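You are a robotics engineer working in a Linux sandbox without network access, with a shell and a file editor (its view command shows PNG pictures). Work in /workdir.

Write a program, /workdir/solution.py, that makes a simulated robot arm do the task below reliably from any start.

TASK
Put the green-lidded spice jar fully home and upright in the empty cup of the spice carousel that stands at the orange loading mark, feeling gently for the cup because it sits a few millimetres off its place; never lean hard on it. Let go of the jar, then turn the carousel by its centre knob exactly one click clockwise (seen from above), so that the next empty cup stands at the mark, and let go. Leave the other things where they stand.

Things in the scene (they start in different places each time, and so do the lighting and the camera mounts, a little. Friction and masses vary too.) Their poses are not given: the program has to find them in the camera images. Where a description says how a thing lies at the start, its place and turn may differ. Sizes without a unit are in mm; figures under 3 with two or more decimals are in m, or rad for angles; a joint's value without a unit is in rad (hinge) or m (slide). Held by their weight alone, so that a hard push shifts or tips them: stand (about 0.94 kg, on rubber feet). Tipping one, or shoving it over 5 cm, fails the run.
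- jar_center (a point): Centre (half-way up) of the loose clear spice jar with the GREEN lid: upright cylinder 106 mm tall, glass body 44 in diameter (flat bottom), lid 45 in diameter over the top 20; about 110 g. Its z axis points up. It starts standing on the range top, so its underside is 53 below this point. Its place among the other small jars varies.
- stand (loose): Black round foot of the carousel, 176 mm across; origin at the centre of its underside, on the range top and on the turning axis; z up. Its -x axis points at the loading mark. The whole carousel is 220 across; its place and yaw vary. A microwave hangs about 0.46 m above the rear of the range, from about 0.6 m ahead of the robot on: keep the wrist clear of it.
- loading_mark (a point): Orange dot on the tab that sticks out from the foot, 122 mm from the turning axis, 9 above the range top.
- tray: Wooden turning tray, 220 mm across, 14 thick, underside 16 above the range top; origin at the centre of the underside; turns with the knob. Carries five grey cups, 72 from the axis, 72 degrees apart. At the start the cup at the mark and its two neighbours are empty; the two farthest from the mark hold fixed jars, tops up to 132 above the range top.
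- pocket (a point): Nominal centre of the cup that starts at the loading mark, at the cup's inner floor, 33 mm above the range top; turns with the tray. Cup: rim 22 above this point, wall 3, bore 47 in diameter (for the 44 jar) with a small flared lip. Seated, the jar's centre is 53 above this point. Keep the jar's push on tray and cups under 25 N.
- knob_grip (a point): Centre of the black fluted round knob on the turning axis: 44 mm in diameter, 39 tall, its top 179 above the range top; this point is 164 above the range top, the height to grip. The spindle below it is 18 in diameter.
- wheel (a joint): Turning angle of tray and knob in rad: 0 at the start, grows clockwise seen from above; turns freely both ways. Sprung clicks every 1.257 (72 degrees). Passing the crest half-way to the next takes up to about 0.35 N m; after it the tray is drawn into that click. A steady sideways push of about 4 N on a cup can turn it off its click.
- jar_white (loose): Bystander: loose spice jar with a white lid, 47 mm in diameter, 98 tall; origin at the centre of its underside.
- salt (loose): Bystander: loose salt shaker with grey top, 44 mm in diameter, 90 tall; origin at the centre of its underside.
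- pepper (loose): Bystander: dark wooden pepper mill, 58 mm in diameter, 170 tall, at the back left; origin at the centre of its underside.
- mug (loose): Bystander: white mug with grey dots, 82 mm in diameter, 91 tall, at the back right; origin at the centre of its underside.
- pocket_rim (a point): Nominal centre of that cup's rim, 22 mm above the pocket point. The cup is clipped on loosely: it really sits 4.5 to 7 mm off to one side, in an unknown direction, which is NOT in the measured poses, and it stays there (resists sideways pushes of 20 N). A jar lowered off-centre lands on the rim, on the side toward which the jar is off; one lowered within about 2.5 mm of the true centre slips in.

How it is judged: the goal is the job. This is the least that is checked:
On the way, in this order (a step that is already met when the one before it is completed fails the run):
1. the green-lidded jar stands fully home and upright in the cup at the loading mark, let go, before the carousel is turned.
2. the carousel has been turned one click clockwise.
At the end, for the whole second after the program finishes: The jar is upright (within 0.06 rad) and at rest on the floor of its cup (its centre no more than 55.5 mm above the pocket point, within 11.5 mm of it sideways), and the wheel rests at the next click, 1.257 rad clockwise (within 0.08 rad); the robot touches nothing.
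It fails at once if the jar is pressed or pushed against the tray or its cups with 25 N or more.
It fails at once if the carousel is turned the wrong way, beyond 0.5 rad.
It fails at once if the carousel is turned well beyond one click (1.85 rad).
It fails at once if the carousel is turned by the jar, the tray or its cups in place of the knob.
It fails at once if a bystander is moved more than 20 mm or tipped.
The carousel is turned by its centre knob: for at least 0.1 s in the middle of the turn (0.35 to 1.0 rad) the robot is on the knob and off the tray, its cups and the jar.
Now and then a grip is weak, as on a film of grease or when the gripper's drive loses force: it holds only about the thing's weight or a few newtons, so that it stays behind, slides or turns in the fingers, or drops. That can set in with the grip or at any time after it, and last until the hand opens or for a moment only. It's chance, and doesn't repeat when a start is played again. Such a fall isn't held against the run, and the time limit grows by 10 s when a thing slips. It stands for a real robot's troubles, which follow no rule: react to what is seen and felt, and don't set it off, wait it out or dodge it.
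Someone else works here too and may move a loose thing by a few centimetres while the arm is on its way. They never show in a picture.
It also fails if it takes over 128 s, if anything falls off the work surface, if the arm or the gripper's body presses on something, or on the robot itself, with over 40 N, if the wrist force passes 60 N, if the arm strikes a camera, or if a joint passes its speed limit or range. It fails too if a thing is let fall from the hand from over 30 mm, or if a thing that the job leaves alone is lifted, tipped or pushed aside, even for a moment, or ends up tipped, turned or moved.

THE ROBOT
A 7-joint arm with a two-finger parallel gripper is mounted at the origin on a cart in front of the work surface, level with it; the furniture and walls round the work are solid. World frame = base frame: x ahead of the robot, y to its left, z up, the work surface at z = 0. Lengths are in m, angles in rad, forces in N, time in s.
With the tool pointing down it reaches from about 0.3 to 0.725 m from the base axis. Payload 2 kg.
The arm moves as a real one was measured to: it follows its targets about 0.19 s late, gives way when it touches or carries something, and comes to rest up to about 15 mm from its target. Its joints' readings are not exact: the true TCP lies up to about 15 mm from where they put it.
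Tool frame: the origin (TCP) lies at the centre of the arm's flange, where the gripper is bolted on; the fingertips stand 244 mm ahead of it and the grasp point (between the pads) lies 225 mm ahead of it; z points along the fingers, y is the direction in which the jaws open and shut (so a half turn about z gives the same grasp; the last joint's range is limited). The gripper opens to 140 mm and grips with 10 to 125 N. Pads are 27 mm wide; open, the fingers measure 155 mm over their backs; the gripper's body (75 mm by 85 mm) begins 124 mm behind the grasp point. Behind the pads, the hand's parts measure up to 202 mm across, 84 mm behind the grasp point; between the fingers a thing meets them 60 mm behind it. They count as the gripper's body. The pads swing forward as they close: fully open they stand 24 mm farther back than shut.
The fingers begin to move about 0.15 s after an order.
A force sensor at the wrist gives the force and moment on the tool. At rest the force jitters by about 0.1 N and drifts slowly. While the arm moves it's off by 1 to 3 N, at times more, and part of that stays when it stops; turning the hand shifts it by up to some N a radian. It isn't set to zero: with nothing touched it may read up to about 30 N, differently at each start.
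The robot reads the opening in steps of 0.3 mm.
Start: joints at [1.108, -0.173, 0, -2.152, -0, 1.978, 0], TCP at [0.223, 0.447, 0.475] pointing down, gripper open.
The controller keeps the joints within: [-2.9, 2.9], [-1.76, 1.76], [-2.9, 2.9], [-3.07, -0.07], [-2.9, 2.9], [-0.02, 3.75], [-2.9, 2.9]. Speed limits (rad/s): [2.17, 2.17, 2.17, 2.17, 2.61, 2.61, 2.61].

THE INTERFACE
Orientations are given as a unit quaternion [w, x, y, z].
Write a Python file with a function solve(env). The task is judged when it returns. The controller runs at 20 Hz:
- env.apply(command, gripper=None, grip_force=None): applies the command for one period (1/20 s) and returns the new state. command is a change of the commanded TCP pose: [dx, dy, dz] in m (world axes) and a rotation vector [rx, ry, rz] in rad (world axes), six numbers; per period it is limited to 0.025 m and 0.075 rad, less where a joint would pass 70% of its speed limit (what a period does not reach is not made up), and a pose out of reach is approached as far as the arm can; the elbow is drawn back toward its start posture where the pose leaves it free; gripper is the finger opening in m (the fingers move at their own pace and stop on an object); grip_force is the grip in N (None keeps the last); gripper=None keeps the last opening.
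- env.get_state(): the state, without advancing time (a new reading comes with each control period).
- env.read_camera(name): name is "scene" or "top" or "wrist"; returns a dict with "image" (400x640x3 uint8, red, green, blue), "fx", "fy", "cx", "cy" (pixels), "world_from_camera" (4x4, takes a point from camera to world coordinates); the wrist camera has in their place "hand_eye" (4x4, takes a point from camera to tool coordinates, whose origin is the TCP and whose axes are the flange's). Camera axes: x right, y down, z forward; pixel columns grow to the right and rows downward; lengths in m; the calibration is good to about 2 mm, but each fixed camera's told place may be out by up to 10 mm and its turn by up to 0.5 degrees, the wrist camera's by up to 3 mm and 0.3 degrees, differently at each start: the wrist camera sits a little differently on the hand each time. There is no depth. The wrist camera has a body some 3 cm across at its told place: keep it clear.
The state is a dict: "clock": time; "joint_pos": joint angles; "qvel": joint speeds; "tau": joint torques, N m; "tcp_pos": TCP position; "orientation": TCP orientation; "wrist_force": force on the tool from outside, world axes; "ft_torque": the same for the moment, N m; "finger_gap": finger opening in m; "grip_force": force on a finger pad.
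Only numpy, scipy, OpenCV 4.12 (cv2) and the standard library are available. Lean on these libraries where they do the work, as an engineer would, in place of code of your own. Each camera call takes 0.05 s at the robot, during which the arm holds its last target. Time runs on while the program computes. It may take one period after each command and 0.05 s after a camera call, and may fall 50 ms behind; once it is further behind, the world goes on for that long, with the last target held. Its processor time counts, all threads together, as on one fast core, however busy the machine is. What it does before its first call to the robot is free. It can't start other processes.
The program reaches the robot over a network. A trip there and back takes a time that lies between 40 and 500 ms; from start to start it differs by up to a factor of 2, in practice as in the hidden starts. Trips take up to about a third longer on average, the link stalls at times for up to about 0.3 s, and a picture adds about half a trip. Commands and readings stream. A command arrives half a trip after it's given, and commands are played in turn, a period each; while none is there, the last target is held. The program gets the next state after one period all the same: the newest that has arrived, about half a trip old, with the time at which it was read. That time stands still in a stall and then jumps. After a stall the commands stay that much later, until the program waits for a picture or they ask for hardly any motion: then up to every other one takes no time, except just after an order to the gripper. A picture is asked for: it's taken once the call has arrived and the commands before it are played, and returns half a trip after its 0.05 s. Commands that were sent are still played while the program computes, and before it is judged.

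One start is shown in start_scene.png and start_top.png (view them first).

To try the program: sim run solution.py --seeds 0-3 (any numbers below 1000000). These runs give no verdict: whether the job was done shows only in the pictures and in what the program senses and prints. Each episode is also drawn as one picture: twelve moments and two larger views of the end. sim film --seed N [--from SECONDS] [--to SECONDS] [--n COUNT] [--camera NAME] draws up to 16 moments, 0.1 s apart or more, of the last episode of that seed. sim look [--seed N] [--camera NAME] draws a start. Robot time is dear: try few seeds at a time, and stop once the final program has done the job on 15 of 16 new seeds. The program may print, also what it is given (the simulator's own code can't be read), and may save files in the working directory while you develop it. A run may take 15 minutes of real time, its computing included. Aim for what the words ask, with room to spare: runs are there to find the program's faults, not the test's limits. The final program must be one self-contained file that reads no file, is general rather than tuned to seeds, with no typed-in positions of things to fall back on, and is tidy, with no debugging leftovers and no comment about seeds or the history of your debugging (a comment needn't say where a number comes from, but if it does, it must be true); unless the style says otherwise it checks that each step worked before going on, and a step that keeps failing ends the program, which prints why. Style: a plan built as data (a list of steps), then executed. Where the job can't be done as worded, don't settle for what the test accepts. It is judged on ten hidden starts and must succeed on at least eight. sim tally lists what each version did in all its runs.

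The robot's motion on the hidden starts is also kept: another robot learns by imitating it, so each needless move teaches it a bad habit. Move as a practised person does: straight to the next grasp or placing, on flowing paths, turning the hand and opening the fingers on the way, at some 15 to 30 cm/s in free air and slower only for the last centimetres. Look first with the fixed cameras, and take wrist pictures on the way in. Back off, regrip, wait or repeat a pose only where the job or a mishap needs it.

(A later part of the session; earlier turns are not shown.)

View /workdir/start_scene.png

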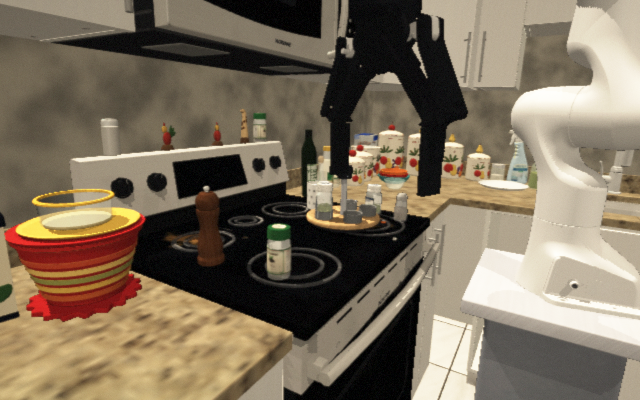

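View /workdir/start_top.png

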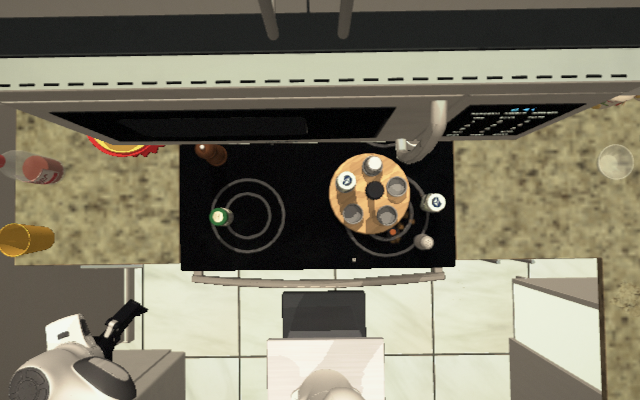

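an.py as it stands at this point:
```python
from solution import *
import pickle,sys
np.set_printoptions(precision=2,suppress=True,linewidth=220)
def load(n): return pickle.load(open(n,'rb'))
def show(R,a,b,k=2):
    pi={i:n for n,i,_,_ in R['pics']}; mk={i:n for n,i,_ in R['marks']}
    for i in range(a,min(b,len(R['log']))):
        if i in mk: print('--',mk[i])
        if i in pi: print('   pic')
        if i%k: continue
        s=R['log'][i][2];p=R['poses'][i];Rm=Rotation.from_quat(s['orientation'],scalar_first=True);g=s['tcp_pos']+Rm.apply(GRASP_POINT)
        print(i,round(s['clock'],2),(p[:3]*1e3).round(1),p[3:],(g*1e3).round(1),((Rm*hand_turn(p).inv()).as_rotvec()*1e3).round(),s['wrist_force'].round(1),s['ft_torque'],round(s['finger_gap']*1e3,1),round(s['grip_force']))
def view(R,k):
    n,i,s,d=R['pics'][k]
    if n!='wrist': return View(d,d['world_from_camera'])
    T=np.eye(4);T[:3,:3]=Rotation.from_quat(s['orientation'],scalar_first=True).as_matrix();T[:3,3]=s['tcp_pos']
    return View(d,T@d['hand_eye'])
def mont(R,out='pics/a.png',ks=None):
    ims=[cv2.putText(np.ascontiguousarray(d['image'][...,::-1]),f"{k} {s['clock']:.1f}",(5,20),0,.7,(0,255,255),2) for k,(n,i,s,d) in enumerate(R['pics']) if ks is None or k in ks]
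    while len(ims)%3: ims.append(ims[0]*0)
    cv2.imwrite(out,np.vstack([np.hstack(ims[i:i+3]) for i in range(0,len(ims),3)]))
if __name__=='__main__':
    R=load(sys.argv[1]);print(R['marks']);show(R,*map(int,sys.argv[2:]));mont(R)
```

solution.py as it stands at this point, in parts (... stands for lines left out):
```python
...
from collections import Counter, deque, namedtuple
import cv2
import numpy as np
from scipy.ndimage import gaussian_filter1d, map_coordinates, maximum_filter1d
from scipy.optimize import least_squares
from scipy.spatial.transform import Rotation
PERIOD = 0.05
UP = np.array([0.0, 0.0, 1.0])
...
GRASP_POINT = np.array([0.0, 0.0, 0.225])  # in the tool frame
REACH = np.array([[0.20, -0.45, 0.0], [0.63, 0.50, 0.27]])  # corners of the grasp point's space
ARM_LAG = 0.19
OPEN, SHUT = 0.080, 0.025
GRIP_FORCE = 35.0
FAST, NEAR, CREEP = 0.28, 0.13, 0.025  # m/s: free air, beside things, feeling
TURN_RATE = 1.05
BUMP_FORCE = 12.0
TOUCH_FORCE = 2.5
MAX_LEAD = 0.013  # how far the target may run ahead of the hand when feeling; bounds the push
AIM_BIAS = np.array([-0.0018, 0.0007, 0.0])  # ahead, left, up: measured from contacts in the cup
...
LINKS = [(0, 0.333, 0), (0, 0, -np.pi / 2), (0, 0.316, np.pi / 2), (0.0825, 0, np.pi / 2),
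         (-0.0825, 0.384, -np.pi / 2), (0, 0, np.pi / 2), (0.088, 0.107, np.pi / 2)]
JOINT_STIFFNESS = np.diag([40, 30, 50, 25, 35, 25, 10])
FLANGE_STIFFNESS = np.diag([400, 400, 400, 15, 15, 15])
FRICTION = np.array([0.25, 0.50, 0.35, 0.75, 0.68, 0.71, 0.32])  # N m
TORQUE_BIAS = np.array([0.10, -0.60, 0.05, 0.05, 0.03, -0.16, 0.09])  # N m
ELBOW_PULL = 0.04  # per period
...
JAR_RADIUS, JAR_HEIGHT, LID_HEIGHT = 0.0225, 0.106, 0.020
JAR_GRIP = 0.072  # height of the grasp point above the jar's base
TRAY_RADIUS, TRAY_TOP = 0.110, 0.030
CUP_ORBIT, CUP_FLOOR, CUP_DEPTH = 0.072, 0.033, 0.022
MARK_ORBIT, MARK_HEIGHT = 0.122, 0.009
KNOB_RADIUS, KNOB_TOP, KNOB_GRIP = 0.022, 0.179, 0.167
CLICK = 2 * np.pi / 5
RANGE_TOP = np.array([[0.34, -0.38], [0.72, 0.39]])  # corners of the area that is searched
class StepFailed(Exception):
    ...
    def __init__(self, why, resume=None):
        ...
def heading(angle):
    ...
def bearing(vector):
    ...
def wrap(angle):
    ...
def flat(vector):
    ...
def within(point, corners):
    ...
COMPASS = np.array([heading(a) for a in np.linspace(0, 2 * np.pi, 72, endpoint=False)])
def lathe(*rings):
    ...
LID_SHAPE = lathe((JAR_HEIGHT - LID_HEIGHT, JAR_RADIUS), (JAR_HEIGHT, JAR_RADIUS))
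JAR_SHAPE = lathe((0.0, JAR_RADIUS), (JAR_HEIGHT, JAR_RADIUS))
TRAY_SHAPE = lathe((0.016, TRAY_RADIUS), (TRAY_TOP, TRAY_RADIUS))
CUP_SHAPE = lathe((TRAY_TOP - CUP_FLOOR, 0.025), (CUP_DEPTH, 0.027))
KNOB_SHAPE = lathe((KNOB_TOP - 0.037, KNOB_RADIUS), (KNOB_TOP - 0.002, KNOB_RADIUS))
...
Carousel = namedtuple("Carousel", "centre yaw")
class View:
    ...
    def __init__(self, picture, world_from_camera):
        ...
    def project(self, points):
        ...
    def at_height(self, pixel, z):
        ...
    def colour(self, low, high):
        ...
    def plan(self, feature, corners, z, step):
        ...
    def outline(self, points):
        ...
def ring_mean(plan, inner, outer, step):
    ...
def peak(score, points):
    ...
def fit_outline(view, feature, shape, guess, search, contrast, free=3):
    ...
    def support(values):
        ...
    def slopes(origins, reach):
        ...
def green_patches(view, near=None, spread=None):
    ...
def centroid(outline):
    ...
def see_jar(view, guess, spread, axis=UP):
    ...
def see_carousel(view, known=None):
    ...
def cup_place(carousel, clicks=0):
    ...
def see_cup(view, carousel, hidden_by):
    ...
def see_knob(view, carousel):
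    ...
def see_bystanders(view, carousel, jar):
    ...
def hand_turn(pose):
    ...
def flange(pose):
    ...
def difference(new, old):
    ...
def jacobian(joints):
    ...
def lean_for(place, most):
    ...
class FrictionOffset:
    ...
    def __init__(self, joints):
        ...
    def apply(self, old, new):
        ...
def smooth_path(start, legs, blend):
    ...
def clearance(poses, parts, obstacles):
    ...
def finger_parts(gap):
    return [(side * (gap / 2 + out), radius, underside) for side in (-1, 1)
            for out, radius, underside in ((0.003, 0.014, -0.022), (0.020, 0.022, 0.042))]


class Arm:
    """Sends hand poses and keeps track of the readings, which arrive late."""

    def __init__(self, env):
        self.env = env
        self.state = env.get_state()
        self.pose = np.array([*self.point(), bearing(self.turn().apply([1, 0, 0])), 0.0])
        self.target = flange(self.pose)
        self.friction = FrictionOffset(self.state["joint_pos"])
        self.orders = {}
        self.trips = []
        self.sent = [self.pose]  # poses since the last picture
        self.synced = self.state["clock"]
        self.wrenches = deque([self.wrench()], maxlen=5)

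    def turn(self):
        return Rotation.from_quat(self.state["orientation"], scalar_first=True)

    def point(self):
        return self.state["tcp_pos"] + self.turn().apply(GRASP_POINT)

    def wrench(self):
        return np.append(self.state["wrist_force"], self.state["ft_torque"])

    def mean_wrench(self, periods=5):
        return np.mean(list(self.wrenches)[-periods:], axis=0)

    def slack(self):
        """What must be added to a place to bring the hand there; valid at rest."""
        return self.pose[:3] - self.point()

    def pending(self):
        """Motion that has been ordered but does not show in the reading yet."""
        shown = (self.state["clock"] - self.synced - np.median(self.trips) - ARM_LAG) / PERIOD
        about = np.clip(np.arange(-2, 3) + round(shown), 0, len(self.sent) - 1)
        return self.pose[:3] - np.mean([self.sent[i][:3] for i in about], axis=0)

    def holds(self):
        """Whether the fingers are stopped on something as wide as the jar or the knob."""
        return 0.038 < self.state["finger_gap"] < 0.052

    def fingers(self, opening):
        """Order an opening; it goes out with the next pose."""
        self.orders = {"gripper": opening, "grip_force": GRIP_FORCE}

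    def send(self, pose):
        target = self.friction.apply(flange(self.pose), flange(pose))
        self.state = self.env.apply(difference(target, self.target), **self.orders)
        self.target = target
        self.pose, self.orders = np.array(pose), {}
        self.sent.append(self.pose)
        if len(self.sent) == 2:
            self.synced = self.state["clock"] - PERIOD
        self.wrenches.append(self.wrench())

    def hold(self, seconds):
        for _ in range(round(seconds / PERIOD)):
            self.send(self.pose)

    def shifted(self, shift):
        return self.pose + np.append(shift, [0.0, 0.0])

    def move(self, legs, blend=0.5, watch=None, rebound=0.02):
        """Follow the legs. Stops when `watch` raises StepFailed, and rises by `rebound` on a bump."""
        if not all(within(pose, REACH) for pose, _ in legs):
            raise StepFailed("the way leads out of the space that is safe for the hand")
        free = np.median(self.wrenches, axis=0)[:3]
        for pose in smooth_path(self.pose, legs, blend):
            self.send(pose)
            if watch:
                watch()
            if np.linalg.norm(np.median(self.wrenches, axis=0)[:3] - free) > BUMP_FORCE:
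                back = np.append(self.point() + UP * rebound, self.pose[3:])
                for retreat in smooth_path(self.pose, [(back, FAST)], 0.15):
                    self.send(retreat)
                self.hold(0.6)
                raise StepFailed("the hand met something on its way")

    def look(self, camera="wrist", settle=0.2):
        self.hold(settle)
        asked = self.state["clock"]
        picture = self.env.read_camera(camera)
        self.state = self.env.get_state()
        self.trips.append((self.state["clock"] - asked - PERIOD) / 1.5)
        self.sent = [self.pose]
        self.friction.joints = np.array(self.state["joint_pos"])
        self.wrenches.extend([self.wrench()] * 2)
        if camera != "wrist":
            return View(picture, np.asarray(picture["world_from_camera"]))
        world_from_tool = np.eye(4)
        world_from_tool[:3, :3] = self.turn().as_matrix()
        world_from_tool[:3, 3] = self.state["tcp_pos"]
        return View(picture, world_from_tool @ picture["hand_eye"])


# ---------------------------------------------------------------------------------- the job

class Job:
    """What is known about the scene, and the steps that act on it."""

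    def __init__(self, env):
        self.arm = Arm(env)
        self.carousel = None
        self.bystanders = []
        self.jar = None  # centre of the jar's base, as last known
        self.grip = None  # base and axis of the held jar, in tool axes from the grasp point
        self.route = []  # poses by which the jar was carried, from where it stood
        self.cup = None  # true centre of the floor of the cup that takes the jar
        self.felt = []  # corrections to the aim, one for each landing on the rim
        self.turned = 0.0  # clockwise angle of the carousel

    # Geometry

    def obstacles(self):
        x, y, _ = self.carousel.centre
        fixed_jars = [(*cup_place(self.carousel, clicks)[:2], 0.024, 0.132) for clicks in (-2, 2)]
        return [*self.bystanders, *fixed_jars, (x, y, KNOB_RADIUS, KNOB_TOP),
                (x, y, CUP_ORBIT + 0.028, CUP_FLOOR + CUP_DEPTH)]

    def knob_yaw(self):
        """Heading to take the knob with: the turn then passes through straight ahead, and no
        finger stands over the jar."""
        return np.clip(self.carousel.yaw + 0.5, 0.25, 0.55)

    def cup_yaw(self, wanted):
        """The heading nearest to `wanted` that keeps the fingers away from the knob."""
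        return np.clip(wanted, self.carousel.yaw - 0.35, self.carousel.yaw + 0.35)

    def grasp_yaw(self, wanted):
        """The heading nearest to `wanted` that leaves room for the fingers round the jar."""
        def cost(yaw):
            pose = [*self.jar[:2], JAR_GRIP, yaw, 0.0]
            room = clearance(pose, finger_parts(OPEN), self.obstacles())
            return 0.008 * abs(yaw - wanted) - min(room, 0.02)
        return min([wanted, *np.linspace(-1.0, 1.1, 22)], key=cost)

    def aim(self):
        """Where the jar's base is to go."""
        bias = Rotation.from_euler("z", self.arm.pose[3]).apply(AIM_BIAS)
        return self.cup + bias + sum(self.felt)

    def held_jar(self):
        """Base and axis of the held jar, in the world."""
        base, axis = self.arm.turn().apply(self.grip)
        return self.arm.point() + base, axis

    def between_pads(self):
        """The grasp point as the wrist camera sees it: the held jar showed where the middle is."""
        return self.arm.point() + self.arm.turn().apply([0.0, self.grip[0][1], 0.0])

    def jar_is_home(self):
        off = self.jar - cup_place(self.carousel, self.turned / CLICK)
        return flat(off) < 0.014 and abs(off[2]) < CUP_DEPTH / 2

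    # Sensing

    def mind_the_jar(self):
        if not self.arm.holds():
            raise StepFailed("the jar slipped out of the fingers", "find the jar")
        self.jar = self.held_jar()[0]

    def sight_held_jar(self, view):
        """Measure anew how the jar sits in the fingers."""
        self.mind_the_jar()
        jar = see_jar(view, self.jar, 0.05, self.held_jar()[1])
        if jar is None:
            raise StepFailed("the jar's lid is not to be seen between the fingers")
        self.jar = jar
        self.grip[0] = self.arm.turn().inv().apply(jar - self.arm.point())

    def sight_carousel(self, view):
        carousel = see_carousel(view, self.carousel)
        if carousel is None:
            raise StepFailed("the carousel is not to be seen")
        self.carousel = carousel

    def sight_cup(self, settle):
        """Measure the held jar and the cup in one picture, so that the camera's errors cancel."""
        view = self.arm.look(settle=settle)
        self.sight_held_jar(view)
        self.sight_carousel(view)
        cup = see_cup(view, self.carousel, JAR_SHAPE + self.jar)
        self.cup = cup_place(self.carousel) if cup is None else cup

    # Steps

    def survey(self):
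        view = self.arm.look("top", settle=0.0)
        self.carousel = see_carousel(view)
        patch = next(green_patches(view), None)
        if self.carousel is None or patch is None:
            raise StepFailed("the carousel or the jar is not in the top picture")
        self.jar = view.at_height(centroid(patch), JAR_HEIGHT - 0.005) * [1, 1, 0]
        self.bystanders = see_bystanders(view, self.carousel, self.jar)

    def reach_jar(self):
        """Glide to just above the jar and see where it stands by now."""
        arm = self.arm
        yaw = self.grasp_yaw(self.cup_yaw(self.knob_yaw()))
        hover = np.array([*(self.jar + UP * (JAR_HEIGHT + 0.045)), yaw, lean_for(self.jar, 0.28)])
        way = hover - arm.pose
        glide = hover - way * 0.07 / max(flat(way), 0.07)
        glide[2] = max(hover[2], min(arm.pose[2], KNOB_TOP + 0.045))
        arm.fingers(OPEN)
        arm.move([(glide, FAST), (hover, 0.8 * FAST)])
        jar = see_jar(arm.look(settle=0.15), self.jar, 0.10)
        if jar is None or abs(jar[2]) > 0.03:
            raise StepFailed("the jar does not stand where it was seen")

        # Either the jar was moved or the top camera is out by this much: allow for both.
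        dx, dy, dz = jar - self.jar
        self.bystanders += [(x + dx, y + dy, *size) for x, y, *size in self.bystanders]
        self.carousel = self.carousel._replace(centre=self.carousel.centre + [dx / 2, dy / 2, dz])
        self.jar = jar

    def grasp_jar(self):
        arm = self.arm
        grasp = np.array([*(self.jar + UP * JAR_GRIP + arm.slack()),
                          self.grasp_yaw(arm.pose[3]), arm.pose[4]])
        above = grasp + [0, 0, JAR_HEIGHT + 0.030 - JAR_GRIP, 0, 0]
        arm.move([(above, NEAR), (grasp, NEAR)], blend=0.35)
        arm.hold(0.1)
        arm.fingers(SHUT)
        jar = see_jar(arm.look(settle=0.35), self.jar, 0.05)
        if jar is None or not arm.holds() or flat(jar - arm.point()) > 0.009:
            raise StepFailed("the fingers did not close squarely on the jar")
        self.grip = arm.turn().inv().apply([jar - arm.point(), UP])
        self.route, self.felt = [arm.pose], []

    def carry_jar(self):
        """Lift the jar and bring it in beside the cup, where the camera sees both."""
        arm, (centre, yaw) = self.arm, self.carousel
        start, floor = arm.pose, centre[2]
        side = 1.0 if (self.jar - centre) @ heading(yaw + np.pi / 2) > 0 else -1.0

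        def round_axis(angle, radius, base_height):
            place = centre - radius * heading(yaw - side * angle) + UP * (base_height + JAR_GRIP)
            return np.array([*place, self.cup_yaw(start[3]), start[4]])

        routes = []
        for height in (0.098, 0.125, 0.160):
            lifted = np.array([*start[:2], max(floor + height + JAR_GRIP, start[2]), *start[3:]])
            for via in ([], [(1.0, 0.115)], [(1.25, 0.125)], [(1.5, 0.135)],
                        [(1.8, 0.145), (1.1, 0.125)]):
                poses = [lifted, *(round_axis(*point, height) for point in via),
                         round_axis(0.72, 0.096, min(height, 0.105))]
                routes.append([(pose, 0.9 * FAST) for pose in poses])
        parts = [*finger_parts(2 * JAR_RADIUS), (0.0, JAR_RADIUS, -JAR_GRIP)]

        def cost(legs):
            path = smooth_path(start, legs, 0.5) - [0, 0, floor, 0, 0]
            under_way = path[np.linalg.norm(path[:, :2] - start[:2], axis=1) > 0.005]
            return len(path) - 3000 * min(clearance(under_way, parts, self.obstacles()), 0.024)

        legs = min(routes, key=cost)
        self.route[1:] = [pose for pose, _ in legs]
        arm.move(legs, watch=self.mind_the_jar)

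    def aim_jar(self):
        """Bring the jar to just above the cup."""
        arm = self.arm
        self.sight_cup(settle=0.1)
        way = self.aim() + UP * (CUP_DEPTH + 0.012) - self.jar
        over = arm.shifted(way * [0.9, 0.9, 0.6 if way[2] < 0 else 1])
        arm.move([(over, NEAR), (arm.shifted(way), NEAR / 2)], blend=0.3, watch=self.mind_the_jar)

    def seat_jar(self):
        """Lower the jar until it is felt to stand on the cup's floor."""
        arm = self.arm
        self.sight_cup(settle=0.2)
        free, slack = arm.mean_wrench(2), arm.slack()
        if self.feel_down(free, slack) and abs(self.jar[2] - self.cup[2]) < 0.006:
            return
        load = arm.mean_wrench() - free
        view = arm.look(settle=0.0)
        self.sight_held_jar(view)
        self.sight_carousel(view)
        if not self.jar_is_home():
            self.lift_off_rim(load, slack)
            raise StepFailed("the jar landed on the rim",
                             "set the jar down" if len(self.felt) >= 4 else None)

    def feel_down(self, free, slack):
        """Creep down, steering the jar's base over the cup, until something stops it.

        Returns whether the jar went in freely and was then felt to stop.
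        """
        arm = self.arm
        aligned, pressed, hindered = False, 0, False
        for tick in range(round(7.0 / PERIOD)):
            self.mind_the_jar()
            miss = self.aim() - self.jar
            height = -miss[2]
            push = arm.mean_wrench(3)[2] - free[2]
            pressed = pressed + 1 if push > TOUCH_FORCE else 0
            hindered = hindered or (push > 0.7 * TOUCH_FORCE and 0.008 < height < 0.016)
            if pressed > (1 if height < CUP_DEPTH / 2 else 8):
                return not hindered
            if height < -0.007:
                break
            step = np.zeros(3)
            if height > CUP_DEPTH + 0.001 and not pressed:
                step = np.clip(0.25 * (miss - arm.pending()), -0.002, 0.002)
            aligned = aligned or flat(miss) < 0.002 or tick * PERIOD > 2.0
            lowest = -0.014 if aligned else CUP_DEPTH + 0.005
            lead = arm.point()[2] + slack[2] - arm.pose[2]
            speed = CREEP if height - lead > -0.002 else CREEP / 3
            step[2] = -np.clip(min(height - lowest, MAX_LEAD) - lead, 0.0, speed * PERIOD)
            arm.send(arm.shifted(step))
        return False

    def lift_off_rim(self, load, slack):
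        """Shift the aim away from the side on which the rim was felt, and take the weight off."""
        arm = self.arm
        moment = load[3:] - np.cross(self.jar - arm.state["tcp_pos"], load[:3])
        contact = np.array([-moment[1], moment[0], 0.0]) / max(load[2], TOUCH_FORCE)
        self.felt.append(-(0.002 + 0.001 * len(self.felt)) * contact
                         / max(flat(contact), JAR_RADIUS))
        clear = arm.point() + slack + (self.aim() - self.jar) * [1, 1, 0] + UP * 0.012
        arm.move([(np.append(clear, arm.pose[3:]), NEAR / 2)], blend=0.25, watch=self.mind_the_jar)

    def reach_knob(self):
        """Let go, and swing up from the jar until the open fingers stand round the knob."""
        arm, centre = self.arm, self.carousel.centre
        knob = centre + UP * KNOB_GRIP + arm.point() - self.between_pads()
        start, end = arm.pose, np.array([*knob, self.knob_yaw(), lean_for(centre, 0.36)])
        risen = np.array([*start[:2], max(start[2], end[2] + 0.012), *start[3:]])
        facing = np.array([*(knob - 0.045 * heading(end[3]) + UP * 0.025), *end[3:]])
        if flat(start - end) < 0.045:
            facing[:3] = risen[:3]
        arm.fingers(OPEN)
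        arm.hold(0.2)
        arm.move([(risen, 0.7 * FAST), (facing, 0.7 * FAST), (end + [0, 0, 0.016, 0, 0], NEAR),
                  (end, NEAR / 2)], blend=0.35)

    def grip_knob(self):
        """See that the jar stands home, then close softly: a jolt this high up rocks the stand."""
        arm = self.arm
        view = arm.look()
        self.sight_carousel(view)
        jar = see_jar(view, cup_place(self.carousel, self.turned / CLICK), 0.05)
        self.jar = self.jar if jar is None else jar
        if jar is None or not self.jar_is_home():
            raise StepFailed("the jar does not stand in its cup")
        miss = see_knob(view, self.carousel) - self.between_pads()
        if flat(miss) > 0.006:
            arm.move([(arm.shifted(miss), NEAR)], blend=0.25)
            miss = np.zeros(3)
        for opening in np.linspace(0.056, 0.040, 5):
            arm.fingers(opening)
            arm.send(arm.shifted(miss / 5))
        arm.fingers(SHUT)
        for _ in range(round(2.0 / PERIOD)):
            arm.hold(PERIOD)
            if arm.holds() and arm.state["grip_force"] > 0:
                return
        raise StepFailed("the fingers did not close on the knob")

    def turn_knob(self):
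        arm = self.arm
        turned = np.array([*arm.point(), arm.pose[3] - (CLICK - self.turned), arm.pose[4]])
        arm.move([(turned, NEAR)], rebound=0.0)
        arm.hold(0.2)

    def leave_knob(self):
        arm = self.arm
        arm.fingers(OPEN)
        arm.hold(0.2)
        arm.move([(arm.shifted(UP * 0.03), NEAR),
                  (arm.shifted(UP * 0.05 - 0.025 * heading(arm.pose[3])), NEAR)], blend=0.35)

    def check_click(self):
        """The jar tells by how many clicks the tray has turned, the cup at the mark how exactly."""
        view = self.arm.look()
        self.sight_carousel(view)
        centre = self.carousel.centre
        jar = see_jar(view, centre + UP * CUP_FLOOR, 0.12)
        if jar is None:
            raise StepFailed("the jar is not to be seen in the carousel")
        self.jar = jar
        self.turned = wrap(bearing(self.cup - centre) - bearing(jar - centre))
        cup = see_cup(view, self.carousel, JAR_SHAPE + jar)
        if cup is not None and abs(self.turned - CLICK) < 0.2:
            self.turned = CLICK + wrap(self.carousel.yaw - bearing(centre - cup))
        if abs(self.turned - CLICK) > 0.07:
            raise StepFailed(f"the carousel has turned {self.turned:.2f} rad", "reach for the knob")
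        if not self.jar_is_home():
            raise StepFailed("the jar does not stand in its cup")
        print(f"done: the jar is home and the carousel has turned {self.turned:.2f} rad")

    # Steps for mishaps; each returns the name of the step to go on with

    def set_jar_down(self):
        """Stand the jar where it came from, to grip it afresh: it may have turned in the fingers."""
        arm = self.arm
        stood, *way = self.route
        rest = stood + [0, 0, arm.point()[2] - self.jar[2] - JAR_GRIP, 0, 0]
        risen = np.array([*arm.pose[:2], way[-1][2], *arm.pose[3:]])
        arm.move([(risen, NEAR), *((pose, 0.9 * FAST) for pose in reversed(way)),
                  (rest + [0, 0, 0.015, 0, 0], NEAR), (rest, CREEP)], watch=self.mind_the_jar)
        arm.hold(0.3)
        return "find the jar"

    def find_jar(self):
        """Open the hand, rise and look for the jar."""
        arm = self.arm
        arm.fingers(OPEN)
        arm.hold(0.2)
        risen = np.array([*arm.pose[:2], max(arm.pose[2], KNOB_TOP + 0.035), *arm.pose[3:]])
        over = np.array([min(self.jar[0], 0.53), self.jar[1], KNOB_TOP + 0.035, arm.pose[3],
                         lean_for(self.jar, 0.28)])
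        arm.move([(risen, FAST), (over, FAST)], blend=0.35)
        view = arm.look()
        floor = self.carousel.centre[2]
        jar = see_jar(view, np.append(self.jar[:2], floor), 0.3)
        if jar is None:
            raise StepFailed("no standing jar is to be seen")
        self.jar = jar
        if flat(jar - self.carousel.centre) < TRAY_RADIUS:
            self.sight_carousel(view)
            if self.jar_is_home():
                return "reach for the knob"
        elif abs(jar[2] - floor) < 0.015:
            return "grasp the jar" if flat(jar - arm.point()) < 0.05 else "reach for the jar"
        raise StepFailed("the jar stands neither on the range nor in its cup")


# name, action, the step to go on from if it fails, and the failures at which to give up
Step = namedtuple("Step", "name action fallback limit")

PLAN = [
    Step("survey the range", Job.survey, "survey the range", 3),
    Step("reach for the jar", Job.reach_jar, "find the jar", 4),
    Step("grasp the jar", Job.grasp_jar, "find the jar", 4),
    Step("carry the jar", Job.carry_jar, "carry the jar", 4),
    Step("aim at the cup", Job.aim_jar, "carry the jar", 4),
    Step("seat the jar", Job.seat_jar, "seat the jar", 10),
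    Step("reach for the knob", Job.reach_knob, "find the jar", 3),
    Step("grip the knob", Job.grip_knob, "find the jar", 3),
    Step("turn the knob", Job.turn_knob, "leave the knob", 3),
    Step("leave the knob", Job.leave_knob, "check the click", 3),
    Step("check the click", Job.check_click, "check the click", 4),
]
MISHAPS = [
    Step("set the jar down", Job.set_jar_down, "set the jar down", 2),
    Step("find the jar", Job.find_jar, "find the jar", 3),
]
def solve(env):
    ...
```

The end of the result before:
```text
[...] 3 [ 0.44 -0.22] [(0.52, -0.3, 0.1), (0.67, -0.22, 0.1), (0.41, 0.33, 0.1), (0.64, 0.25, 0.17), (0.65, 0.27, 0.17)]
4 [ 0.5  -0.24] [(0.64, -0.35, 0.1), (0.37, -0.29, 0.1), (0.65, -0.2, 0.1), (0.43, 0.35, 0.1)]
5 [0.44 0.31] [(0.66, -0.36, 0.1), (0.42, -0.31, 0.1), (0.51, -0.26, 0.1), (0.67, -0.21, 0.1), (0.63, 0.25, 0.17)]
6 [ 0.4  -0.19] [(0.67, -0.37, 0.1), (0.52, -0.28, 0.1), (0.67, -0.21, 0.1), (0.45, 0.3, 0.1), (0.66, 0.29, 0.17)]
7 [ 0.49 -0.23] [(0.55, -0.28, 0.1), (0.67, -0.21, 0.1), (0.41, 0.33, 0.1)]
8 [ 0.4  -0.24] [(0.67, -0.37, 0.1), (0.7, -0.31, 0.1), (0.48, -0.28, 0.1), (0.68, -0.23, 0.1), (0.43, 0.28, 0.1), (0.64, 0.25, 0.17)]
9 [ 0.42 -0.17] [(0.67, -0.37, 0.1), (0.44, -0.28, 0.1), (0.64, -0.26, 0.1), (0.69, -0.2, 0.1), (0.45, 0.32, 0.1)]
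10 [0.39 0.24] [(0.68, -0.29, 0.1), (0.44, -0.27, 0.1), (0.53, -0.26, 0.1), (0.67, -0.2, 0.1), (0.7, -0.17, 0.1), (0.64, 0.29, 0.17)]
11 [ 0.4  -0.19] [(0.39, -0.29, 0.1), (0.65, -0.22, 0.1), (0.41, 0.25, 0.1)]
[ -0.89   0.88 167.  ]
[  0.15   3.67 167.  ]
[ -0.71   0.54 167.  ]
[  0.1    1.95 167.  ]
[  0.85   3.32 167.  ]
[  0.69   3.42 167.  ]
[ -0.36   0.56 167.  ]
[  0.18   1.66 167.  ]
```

```bash
cd /workdir; python3 - <<'E'
s=open('solution.py').read()
a=s.index('        self.turned = wrap(bearing(self.cup - centre)');b=s.index('        if abs(self.turned - CLICK) > 0.07')
s=s[:a]+'''        self.turned = wrap(self.carousel.yaw - bearing(centre - jar))
        if abs(self.turned - CLICK) < 0.2:
            cup = see_cup(view, self.carousel, JAR_SHAPE + jar)
            if cup is None:
                raise StepFailed("no empty cup is to be seen at the mark")
            self.turned = CLICK + wrap(self.carousel.yaw - bearing(centre - cup))
'''+s[b:]
open('solution.py','w').write(s)
E
cat > injA.txt <<'E'
_n={'c':0}
_mv=Arm.move
def _mv2(s,legs,blend=0.5,watch=None,rebound=0.02):
    if _R['marks'][-1][0]=='carry the jar' and not _n['c']:
        _n['c']=1;s.fingers(0.048);t=[0]
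        def w():
            t[0]+=1
            if t[0]==11: s.fingers(SHUT)
            watch()
        return _mv(s,legs,blend,w,rebound)
    return _mv(s,legs,blend,watch,rebound)
Arm.move=_mv2
E
cat > injB.txt <<'E'
_n={'c':0}
_mv=Arm.move
def _mv2(s,legs,blend=0.5,watch=None,rebound=0.02):
    if _R['marks'][-1][0]=='turn the knob' and not _n['c']:
        _n['c']=1;t=[0]
        def w():
            t[0]+=1
            if t[0]==9: s.fingers(0.052)
        return _mv(s,legs,blend,w,rebound)
    return _mv(s,legs,blend,watch,rebound)
Arm.move=_mv2
E
cat > injC.txt <<'E'
AIM_BIAS=AIM_BIAS+[-0.005,0.004,0]
_lo=Job.lift_off_rim
def _lo2(s,l,k):
    _lo(s,l,k);print('    felt',np.round(s.felt[-1]*1e3,1),np.round(l,2))
Job.lift_off_rim=_lo2
E
cat > injD.txt <<'E'
_B=AIM_BIAS.copy();AIM_BIAS=AIM_BIAS+[0.0,-0.009,0]
_lo=Job.lift_off_rim
def _lo2(s,l,k):
    global AIM_BIAS
    _lo(s,l,k);print('    felt',np.round(s.felt[-1]*1e3,1),np.round(l,2));s.felt+=[np.zeros(3)]*3;AIM_BIAS=_B
Job.lift_off_rim=_lo2
E
mv data/r_* old/; i=13; for k in A B C D; do cat solution.py wrap.txt inj$k.txt > dev$k.py; sim run dev$k.py --seeds $i > out$k.txt 2>&1 & i=$((i+1)); done; wait; cat > sh.sh <<'E'
cat "$@" | sed 's/ cup \[[^]]*\] car/ car/; s/ grip None//; s/ cup None//' | grep -v "survey\|printed" | cut -c1-200
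E
bash sh.sh out[A-D].txt
```

```text
seed 13: ran (29.94 s, 0.05 s of it while the program computed)
  peaks (forces smoothed over 0.04 s; joint_speed as a share of its limit): {'wrist_N': 6.67, 'joint_speed': 0.54}; upsets: ['jar was moved 32 mm at 3.5 s']
      [0.4-4.7] reach for the jar: jar [553.3, -283.4, 7.2] car ([512.8, 101.5, 7.2], -0.29) pt [576.1, -243.5, 150.6]
      [4.7-6.8] grasp the jar: jar [553.3, -283.4, 7.2] car ([512.8, 101.5, 7.2], -0.29) pt [551.9, -281.8, 78.3] grip [-22.0, -0.7, 70.6]
      [6.8-8.1] carry the jar: jar [555.5, -279.5, 75.0] car ([512.8, 101.5, 7.2], -0.29) pt [555.5, -271.7, 169.9] grip [-22.0, -0.7, 70.6]
    8.1 s, carry the jar: the jar slipped out of the fingers
      [8.1-10.1] find the jar: jar [552.3, -280.4, 6.3] car ([512.8, 101.5, 7.2], -0.29) pt [530.7, -279.3, 213.6] grip [-22.0, -0.7, 70.6]
      [10.1-12.5] grasp the jar: jar [552.3, -280.4, 6.3] car ([512.8, 101.5, 7.2], -0.29) pt [551.4, -278.8, 78.4] grip [-20.9, -0.9, 71.4]
      [12.5-14.9] carry the jar: jar [471.9, -46.7, 98.4] car ([512.8, 101.5, 7.2], -0.29) pt [473.5, -48.1, 172.8] grip [-20.9, -0.9, 71.4]
        sight: cup [447.5 134.   35.8] jar-cup [-23.2 -71.7  63.9] offset 6.9
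      [14.9-16.7] aim at the cup: jar [434.3, 97.9, 92.2] car ([523.0, 111.4, 2.8], -0.3) pt [433.9, 97.7, 167.2] grip [-20.7, -0.7, 72.0]
        sight: cup [449.  137.1  36.5] jar-cup [-3.5 -5.9 33.7] offset 7.3
      [16.7-21.2] seat the jar: jar [448.7, 138.6, 36.9] car ([525.1, 114.7, 3.5], -0.29) pt [448.2, 138.2, 112.2] grip [-20.5, -0.6, 72.5]
      [21.2-23.0] reach for the knob: jar [448.7, 138.6, 36.9] car ([525.1, 114.7, 3.5], -0.29) pt [479.6, 104.7, 200.1] grip [-20.5, -0.6, 72.5]
      [23.0-24.8] grip the knob: jar [448.6, 136.4, 33.3] car ([523.4, 112.5, 2.7], -0.29) pt [525.6, 111.8, 170.2] grip [-20.5, -0.6, 72.5]
      [24.8-26.6] turn the knob: jar [448.6, 136.4, 33.3] car ([523.4, 112.5, 2.7], -0.29) pt [524.7, 110.8, 170.8] grip [-20.5, -0.6, 72.5]
      [26.6-27.6] leave the knob: jar [448.6, 136.4, 33.3] car ([523.4, 112.5, 2.7], -0.29) pt [524.7, 109.5, 175.3] grip [-20.5, -0.6, 72.5]
    done: the jar is home and the carousel has turned 1.26 rad
      [27.6-28.5] check the click: jar [524.0, 189.1, 35.8] car ([527.6, 111.4, 1.2], -0.3) pt [514.1, 131.0, 222.2] grip [-20.5, -0.6, 72.5]
      trip 0.4
       data/r_3883456242208.pkl
seed 13 drawn, picture: /workdir/pics/film_35_13.png
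1 run
seed 14: ran (30.1 s, 0.17 s of it while the program computed)
  peaks (forces smoothed over 0.04 s; joint_speed as a share of its limit): {'wrist_N': 7.83, 'joint_speed': 0.71}
      [0.4-4.4] reach for the jar: jar [527.0, -230.8, 4.1] car ([602.0, 46.4, 4.1], 0.44) pt [522.5, -209.7, 150.8]
      [4.4-6.5] grasp the jar: jar [527.0, -230.8, 4.1] car ([602.0, 46.4, 4.1], 0.44) pt [526.6, -230.5, 74.3] grip [-18.9, 0.4, 69.2]
      [6.5-8.1] carry the jar: jar [552.0, -112.4, 98.6] car ([602.0, 46.4, 4.1], 0.44) pt [553.1, -112.1, 170.3] grip [-18.9, 0.4, 69.2]
        sight: cup [540.3   4.7  33.4] jar-cup [ 24.1 -42.8  63.6] offset 6.6
      [8.1-9.6] aim at the cup: jar [554.6, -24.6, 87.1] car ([611.9, 37.2, 0.4], 0.43) pt [554.7, -24.2, 160.4] grip [-18.3, 0.8, 70.9]
        sight: cup [540.5   6.5  34.7] jar-cup [-4.4 -7.1 32.8] offset 7.1
      [9.6-14.1] seat the jar: jar [540.1, 7.4, 36.1] car ([612.6, 39.2, 1.7], 0.43) pt [540.3, 8.2, 108.5] grip [-18.7, 0.6, 69.9]
      [14.1-15.8] reach for the knob: jar [540.1, 7.4, 36.1] car ([612.6, 39.2, 1.7], 0.43) pt [585.3, 24.1, 197.0] grip [-18.7, 0.6, 69.9]
      [15.8-17.4] grip the knob: jar [539.7, 7.0, 35.9] car ([611.2, 37.2, 2.0], 0.41) pt [612.0, 40.6, 169.5] grip [-18.7, 0.6, 69.9]
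      [17.4-19.3] turn the knob: jar [539.7, 7.0, 35.9] car ([611.2, 37.2, 2.0], 0.41) pt [605.9, 41.0, 171.7] grip [-18.7, 0.6, 69.9]
      [19.3-20.3] leave the knob: jar [539.7, 7.0, 35.9] car ([611.2, 37.2, 2.0], 0.41) pt [613.2, 38.1, 179.1] grip [-18.7, 0.6, 69.9]
      [20.3-21.2] check the click: jar [539.3, 10.4, 35.7] car ([610.7, 40.1, 2.4], 0.43) pt [593.7, 55.1, 219.2] grip [-18.7, 0.6, 69.9]
    21.2 s, check the click: the carousel has turned 0.04 rad
      [21.2-23.5] reach for the knob: jar [539.3, 10.4, 35.7] car ([610.7, 40.1, 2.4], 0.43) pt [597.5, 46.1, 205.8] grip [-18.7, 0.6, 69.9]
      [23.5-25.0] grip the knob: jar [538.6, 8.3, 34.5] car ([610.7, 36.8, 1.1], 0.41) pt [609.8, 41.3, 168.7] grip [-18.7, 0.6, 69.9]
      [25.0-26.9] turn the knob: jar [538.6, 8.3, 34.5] car ([610.7, 36.8, 1.1], 0.41) pt [610.5, 43.0, 170.0] grip [-18.7, 0.6, 69.9]
      [26.9-27.9] leave the knob: jar [538.6, 8.3, 34.5] car ([610.7, 36.8, 1.1], 0.41) pt [611.3, 38.0, 177.9] grip [-18.7, 0.6, 69.9]
    done: the jar is home and the carousel has turned 1.25 rad
      [27.9-28.6] check the click: jar [554.3, 96.8, 31.8] car ([609.3, 40.0, 0.3], 0.43) pt [591.3, 55.2, 219.1] grip [-18.7, 0.6, 69.9]
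      trip 0.36
       data/r_3881975117251.pkl
seed 14 drawn, picture: /workdir/pics/film_33_14.png
1 run
seed 15: ran (28.67 s, 0.37 s of it while the program computed)
  peaks (forces smoothed over 0.04 s; joint_speed as a share of its limit): {'wrist_N': 6.48, 'joint_speed': 0.62}
      [0.3-2.8] reach for the jar: jar [388.0, 291.6, 6.0] car ([549.6, 49.9, 6.0], -0.55) pt [379.6, 296.1, 148.9]
      [2.8-4.6] grasp the jar: jar [388.0, 291.6, 6.0] car ([549.6, 49.9, 6.0], -0.55) pt [389.1, 291.8, 79.5] grip [-15.7, 3.6, 72.1]
      [4.6-6.3] carry the jar: jar [471.3, 181.4, 103.9] car ([549.6, 49.9, 6.0], -0.55) pt [474.6, 184.7, 177.5] grip [-15.7, 3.6, 72.1]
        sight: cup [497.9  84.4  35.1] jar-cup [18.2 50.4 65.8] offset 5.8
      [6.3-7.8] aim at the cup: jar [507.3, 112.4, 85.4] car ([559.4, 41.0, 2.1], -0.55) pt [511.0, 115.7, 159.1] grip [-15.7, 3.6, 72.0]
        sight: cup [495.5  84.3  36.6] jar-cup [-3.2  9.1 29.7] offset 6.8
        felt [-1.9 -0.6 -0. ] [-0.47 -0.22  3.5  -0.08 -0.1  -0.02]
      [7.8-12.7] seat the jar: jar [495.5, 90.4, 57.9] car ([556.9, 40.6, 3.0], -0.55) pt [495.1, 94.6, 129.7] grip [-12.6, 4.2, 70.8]
    12.7 s, seat the jar: the jar landed on the rim
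        sight: cup [495.6  84.4  37.2] jar-cup [-7.4  4.5 34.1] offset 6.9
        felt [ 2.8 -1.1 -0. ] [-0.8   0.18  6.93  0.04  0.14  0.01]
      [12.7-16.3] seat the jar: jar [492.2, 91.6, 59.3] car ([556.7, 40.6, 3.3], -0.55) pt [492.5, 95.4, 129.9] grip [-13.1, 4.0, 69.4]
    16.3 s, seat the jar: the jar landed on the rim
        sight: cup [495.5  84.5  37.5] jar-cup [-5.7  4.2 32.4] offset 6.8
      [16.3-20.2] seat the jar: jar [494.0, 86.4, 36.5] car ([557.1, 40.1, 4.5], -0.55) pt [494.6, 90.6, 108.0] grip [-12.9, 4.2, 70.3]
      [20.2-22.2] reach for the knob: jar [494.0, 86.4, 36.5] car ([557.1, 40.1, 4.5], -0.55) pt [538.7, 36.2, 194.9] grip [-12.9, 4.2, 70.3]
      [22.2-23.6] grip the knob: jar [494.8, 83.9, 37.1] car ([558.1, 39.9, 3.4], -0.54) pt [557.8, 45.9, 172.1] grip [-12.9, 4.2, 70.3]
      [23.6-25.4] turn the knob: jar [494.8, 83.9, 37.1] car ([558.1, 39.9, 3.4], -0.54) pt [557.1, 42.8, 172.2] grip [-12.9, 4.2, 70.3]
      [25.4-26.4] leave the knob: jar [494.8, 83.9, 37.1] car ([558.1, 39.9, 3.4], -0.54) pt [558.4, 43.7, 186.2] grip [-12.9, 4.2, 70.3]
    done: the jar is home and the carousel has turned 1.28 rad
      [26.4-27.2] check the click: jar [575.9, 111.3, 35.5] car ([555.6, 39.6, 3.1], -0.55) pt [546.9, 65.6, 224.8] grip [-12.9, 4.2, 70.3]
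      trip 0.3
       data/r_3932657175338.pkl
seed 15 drawn, picture: /workdir/pics/film_34_15.png
1 run
seed 16: ran (37.18 s, 0.48 s of it while the program computed)
  peaks (forces smoothed over 0.04 s; joint_speed as a share of its limit): {'wrist_N': 7.8, 'joint_speed': 0.58}; upsets: ['jar was moved 20 mm at 3.2 s']
      [0.4-4.3] reach for the jar: jar [474.1, -251.3, 5.4] car ([533.7, 73.4, 5.4], -0.19) pt [443.8, -243.8, 151.1]
      [4.3-6.3] grasp the jar: jar [474.1, -251.3, 5.4] car ([533.7, 73.4, 5.4], -0.19) pt [473.6, -251.1, 76.5] grip [-14.3, 1.5, 70.4]
      [6.3-8.3] carry the jar: jar [454.0, -40.9, 100.6] car ([533.7, 73.4, 5.4], -0.19) pt [457.1, -39.4, 172.5] grip [-14.3, 1.5, 70.4]
        sight: cup [467.   87.5  34.8] jar-cup [-20.8 -63.4  66.6] offset 5.0
      [8.3-10.1] aim at the cup: jar [459.0, 61.2, 88.9] car ([535.7, 78.6, 1.8], -0.19) pt [460.4, 62.6, 160.4] grip [-14.3, 1.4, 70.1]
        sight: cup [467.5  88.3  36. ] jar-cup [ -1.4 -11.5  33.4] offset 4.9
        felt [-0.1 -0.7 -0. ] [-1.31 -0.35  5.58 -0.09  0.14 -0.03]
      [10.1-13.9] seat the jar: jar [470.3, 80.4, 59.9] car ([535.2, 80.1, 2.2], -0.19) pt [470.9, 81.8, 131.7] grip [-14.3, 1.5, 70.4]
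    13.9 s, seat the jar: the jar landed on the rim
      [13.9-17.5] set the jar down: jar [470.6, -251.6, 10.3] car ([535.2, 80.1, 2.2], -0.19) pt [472.5, -250.2, 77.7] grip [-14.3, 1.5, 70.4]
      [17.5-19.2] find the jar: jar [470.2, -254.3, 4.0] car ([535.2, 80.1, 2.2], -0.19) pt [473.9, -250.5, 221.1] grip [-14.3, 1.5, 70.4]
      [19.2-21.6] grasp the jar: jar [470.2, -254.3, 4.0] car ([535.2, 80.1, 2.2], -0.19) pt [466.8, -253.8, 68.5] grip [-7.3, 1.3, 63.5]
      [21.6-23.7] carry the jar: jar [458.4, -28.6, 105.6] car ([535.2, 80.1, 2.2], -0.19) pt [455.6, -26.9, 169.5] grip [-7.3, 1.3, 63.5]
        sight: cup [467.1  86.5  34.3] jar-cup [-14.5 -55.3  72.5] offset 5.2
      [23.7-25.3] aim at the cup: jar [462.0, 63.4, 93.3] car ([535.8, 77.9, 1.3], -0.19) pt [458.0, 65.2, 156.5] grip [-7.5, 1.2, 62.9]
        sight: cup [466.5  88.   35.5] jar-cup [ 0.1 -5.1 32.2] offset 4.9
      [25.3-28.7] seat the jar: jar [464.0, 90.1, 38.1] car ([535.7, 79.2, 2.5], -0.19) pt [460.2, 92.0, 101.9] grip [-7.3, 1.3, 63.5]
      [28.7-30.7] reach for the knob: jar [464.0, 90.1, 38.1] car ([535.7, 79.2, 2.5], -0.19) pt [518.2, 71.9, 193.2] grip [-7.3, 1.3, 63.5]
      [30.7-32.1] grip the knob: jar [465.5, 89.1, 34.6] car ([534.9, 80.2, 2.7], -0.19) pt [535.0, 82.5, 168.9] grip [-7.3, 1.3, 63.5]
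      [32.1-34.0] turn the knob: jar [465.5, 89.1, 34.6] car ([534.9, 80.2, 2.7], -0.19) pt [534.4, 79.4, 169.4] grip [-7.3, 1.3, 63.5]
      [34.0-34.9] leave the knob: jar [465.5, 89.1, 34.6] car ([534.9, 80.2, 2.7], -0.19) pt [535.2, 80.0, 179.7] grip [-7.3, 1.3, 63.5]
    done: the jar is home and the carousel has turned 1.28 rad
      [34.9-35.7] check the click: jar [520.9, 144.9, 35.9] car ([536.0, 77.1, 2.2], -0.19) pt [523.0, 100.8, 221.3] grip [-7.3, 1.3, 63.5]
      trip 0.3
       data/r_3920089721298.pkl
seed 16 drawn, picture: /workdir/pics/film_36_16.png
1 run
```

```bash
cd /workdir; cat > t13.py <<'E'
from an import *
import glob,sys
np.set_printoptions(precision=1,suppress=True,linewidth=220)
def RT(s): return Rotation.from_quat(s['orientation'],scalar_first=True)
def G(s): return s['tcp_pos']+RT(s).apply(GRASP_POINT)
W=lambda L: np.mean([np.r_[t['wrist_force'],t['ft_torque']] for t in L],0)
for f in sorted(glob.glob('old/r_*')+glob.glob('data/r_*')):
    R=load(f);ms=R['marks']
    for (m,a,_),(m2,b,_) in zip(ms,ms[1:]):
        if m!='seat the jar' or m2 not in('seat the jar','set the jar down'): continue
        car=see_carousel(view(R,0));ax=RT(R['pics'][2][2]).inv().apply(UP)
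        ks=[k for k,p in enumerate(R['pics']) if a<p[1]<=b];k=ks[-1];v=view(R,k);s=R['pics'][k][2];i=R['pics'][k][1]
        c=see_carousel(v,car);j=see_jar(v,G(s)-UP*.072,.05,RT(s).apply(ax));cup=see_cup(v,c,JAR_SHAPE+j)
        L=[l[2] for l in R['log']];f0=R['pics'][ks[0]][2]
        on=next(n for n in range(i-40,i) if W(L[n:n+3])[2]-W([f0])[2]>2.5)
        def r(d):
            mo=d[3:]-np.cross(j-s['tcp_pos'],d[:3]);return np.array([-mo[1],mo[0]])/d[2]*1e3
        loaded=W(L[i:i+6]);nx=[p for p in R['pics'] if p[1]>b][0][1]
        print(f[-9:-4],'seen',(j-cup)*1e3,'Fz',round((loaded-W([f0]))[2],1),'felt: rest base',r(loaded-W([f0]+L[R['pics'][ks[0]][1]:R['pics'][ks[0]][1]+4])),'precontact',r(loaded-W(L[on-10:on-2])),'after',r(loaded-W(L[nx:nx+5])),'early',r(W(L[on:on+4])-W(L[on-10:on-2])))
R=load('data/r_3881975117251.pkl');i=[i for m,i,_ in R['marks'] if m=='turn the knob'][1];show(R,i-12,i+50,2)
E
python3 t13.py
```

```text
21298 seen [ 4.  -8.7 24.5] Fz 6.7 felt: rest base [-14.7  -1.2] precontact [-11.7  -7.1] after [-14.9   2.5] early [ 27.6 -16.6]
75338 seen [-0.3  5.  21.6] Fz 5.4 felt: rest base [-1.4 34.5] precontact [-6.9 45.1] after [-1.8 33.1] early [-22.5  -1.6]
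75338 seen [-4.1  5.3 22.7] Fz 6.9 felt: rest base [-20.5  16.4] precontact [-10.   18.3] after [-4.2 11.3] early [-20.7   2.4]
37164 seen [ 9.   0.4 23.8] Fz 5.5 felt: rest base [-23.4  12.4] precontact [-17.5  -7.3] after [15.1 21.2] early [ 19.1 -35.2]
68906 seen [ 7.6  1.4 23.4] Fz 5.2 felt: rest base [ 18.9 -33.5] precontact [  9.1 -13.5] after [ 38.4 -23.2] early [-4.   1.5]
98717 seen [ 7.9 -0.5 24.6] Fz 6.9 felt: rest base [ -5.7 -10.7] precontact [-2.  -9.8] after [ -1.7 -22.5] early [ 12.8 -13.6]
25314 seen [ 7.2  0.8 23.9] Fz 6.7 felt: rest base [11.2  6.4] precontact [ 7. 28.] after [-2.3 11.9] early [20.5 26.1]
390 24.45 [611.8  41.1 169.2] [0.5 0.4] [609.6  40.1 168.5] [-2.  2.  6.] [ 9.1  7.4 -4.2] [-0.5  0.7 -0.2] 79.9 0
392 24.57 [612.6  41.7 169. ] [0.5 0.4] [609.6  40.1 168.5] [-2.  2.  6.] [ 8.9  7.4 -4.2] [-0.5  0.7 -0.2] 79.9 0
394 24.65 [613.   41.9 168.9] [0.5 0.4] [609.6  40.2 168.5] [-2.  2.  7.] [ 9.2  7.3 -4.2] [-0.5  0.7 -0.2] 79.9 0
396 24.77 [613.   41.9 168.9] [0.5 0.4] [609.6  40.2 168.5] [-2.  2.  7.] [ 9.   7.2 -4.1] [-0.5  0.7 -0.2] 79.9 0
398 24.88 [613.   41.9 168.9] [0.5 0.4] [609.6  40.5 168.6] [-2.  2.  7.] [ 9.2  7.3 -3.7] [-0.5  0.7 -0.2] 75.8 0
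400 24.97 [613.   41.9 168.9] [0.5 0.4] [609.7  41.  168.6] [-2.  1.  7.] [ 9.4  7.2 -3.9] [-0.5  0.7 -0.2] 53.4 0
-- turn the knob
402 25.05 [613.   41.9 168.9] [0.5 0.4] [609.8  41.8 168.8] [-1.  1.  8.] [ 6.2  8.3 -3. ] [-0.2  1.6  0.1] 44.2 1
404 25.13 [613.   41.9 168.9] [0.5 0.4] [609.9  41.9 169.2] [-1.  0. 21.] [ 2.4  8.3 -2.5] [-0.3  2.4  0.3] 42.0 35
406 25.27 [612.9  41.9 168.9] [0.5 0.4] [609.9  42.  169.2] [-1.  0. 64.] [ 2.1  6.6 -1.1] [-1.   2.4  0.2] 42.0 35
408 25.38 [612.6  41.9 168.9] [0.4 0.4] [609.9  42.  169.2] [ -0.   0. 143.] [ 1.8  6.7 -0.9] [-0.9  2.4  0.2] 42.0 35
410 25.47 [612.4  41.8 168.9] [0.3 0.4] [609.9  42.  169.2] [ -0.   0. 244.] [ 1.7  6.5 -1. ] [-0.9  2.4  0.2] 42.0 35
412 25.55 [612.1  41.8 168.9] [0.2 0.4] [609.9  42.  169.2] [ -0.   1. 349.] [ 1.8  6.8 -0.9] [-0.9  2.4  0.2] 42.0 35
414 25.68 [611.8  41.7 168.8] [0.1 0.4] [609.8  42.  169.1] [  1.   2. 449.] [ 2.6  7.  -0.9] [-0.8  1.9  0.2] 42.0 36
416 25.77 [611.5  41.7 168.8] [-0.   0.4] [609.9  42.  169.1] [  1.   6. 528.] [ 3.5  7.9 -1.4] [-0.7  1.7  0.3] 42.0 36
418 25.8 [611.3  41.6 168.8] [-0.1  0.4] [609.9  42.  169.2] [  1.   7. 622.] [ 3.5  7.8 -1. ] [-0.6  1.6  0.3] 42.0 36
420 25.95 [611.   41.5 168.8] [-0.2  0.4] [610.1  42.5 169.4] [ -2.  10. 619.] [ 5.1  7.4 -1.9] [-0.3  1.5  0.3] 42.0 35
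422 26.06 [610.7  41.5 168.8] [-0.3  0.4] [610.2  42.8 169.7] [ -3.   9. 619.] [ 5.5  6.5 -1.9] [0.1 1.3 0.1] 42.0 35
424 26.17 [610.4  41.4 168.8] [-0.4  0.4] [610.4  43.2 169.8] [ -2.   8. 613.] [ 6.8  7.  -3.2] [0.3 1.1 0.1] 42.0 34
426 26.26 [610.1  41.4 168.7] [-0.5  0.4] [610.5  43.4 169.9] [ -1.   6. 618.] [ 7.9  7.1 -2.5] [ 0.5  0.9 -0. ] 42.0 34
428 26.38 [609.9  41.3 168.7] [-0.6  0.4] [610.6  43.6 170.1] [  2.   2. 575.] [ 7.4  5.8 -4.2] [ 0.3  1.3 -0.3] 42.0 34
430 26.43 [609.8  41.3 168.7] [-0.7  0.4] [610.5  43.6 170.1] [  3.  -1. 569.] [ 9.5  6.5 -4.9] [ 0.3  0.6 -0.4] 42.0 34
432 26.57 [609.8  41.3 168.7] [-0.7  0.4] [610.3  43.6 170.1] [  5.  -9. 434.] [11.9  7.  -5.8] [ 0.4 -0.1 -0.4] 42.0 35
434 26.67 [609.8  41.3 168.7] [-0.7  0.4] [610.4  43.4 170. ] [  7.  -8. 327.] [11.5  7.9 -7. ] [ 0.6 -0.  -0.4] 42.0 35
436 26.75 [609.8  41.3 168.7] [-0.7  0.4] [610.4  43.2 170. ] [  9.  -7. 239.] [10.4  6.9 -5.7] [ 0.8 -0.1 -0.3] 42.0 35
438 26.86 [609.8  41.3 168.7] [-0.7  0.4] [610.5  43.  170. ] [ 10.  -8. 138.] [ 9.2  6.3 -5.9] [ 0.8  0.  -0.3] 42.0 35
-- leave the knob
440 26.9 [609.8  41.3 168.7] [-0.7  0.4] [610.5  42.9 170. ] [ 10.  -8. 106.] [ 9.2  6.1 -4.6] [ 0.8  0.1 -0.3] 42.0 35
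442 27.07 [609.8  41.3 168.7] [-0.7  0.4] [610.6  42.7 170. ] [11. -9. 28.] [ 8.2  7.5 -4.9] [ 0.9  0.4 -0.3] 42.0 35
444 27.17 [609.8  41.3 170. ] [-0.7  0.4] [610.6  42.6 170. ] [11. -9. 15.] [ 7.9  7.  -4.8] [ 1.   0.4 -0.2] 42.0 35
446 27.27 [609.8  41.3 176.5] [-0.7  0.4] [610.6  42.6 170. ] [ 12. -10.   9.] [ 8.4  7.3 -4.9] [ 1.   0.4 -0.2] 42.0 35
448 27.35 [609.4  41.6 188. ] [-0.7  0.4] [610.6  42.6 170. ] [ 12. -10.   8.] [ 8.4  7.4 -4.9] [ 1.   0.4 -0.2] 42.0 35
450 27.45 [606.5  43.9 199.2] [-0.7  0.4] [609.7  41.6 169.5] [ 8. -6.  8.] [ 9.7  7.4 -3.8] [ 0.4  0.8 -0.2] 54.0 0
```

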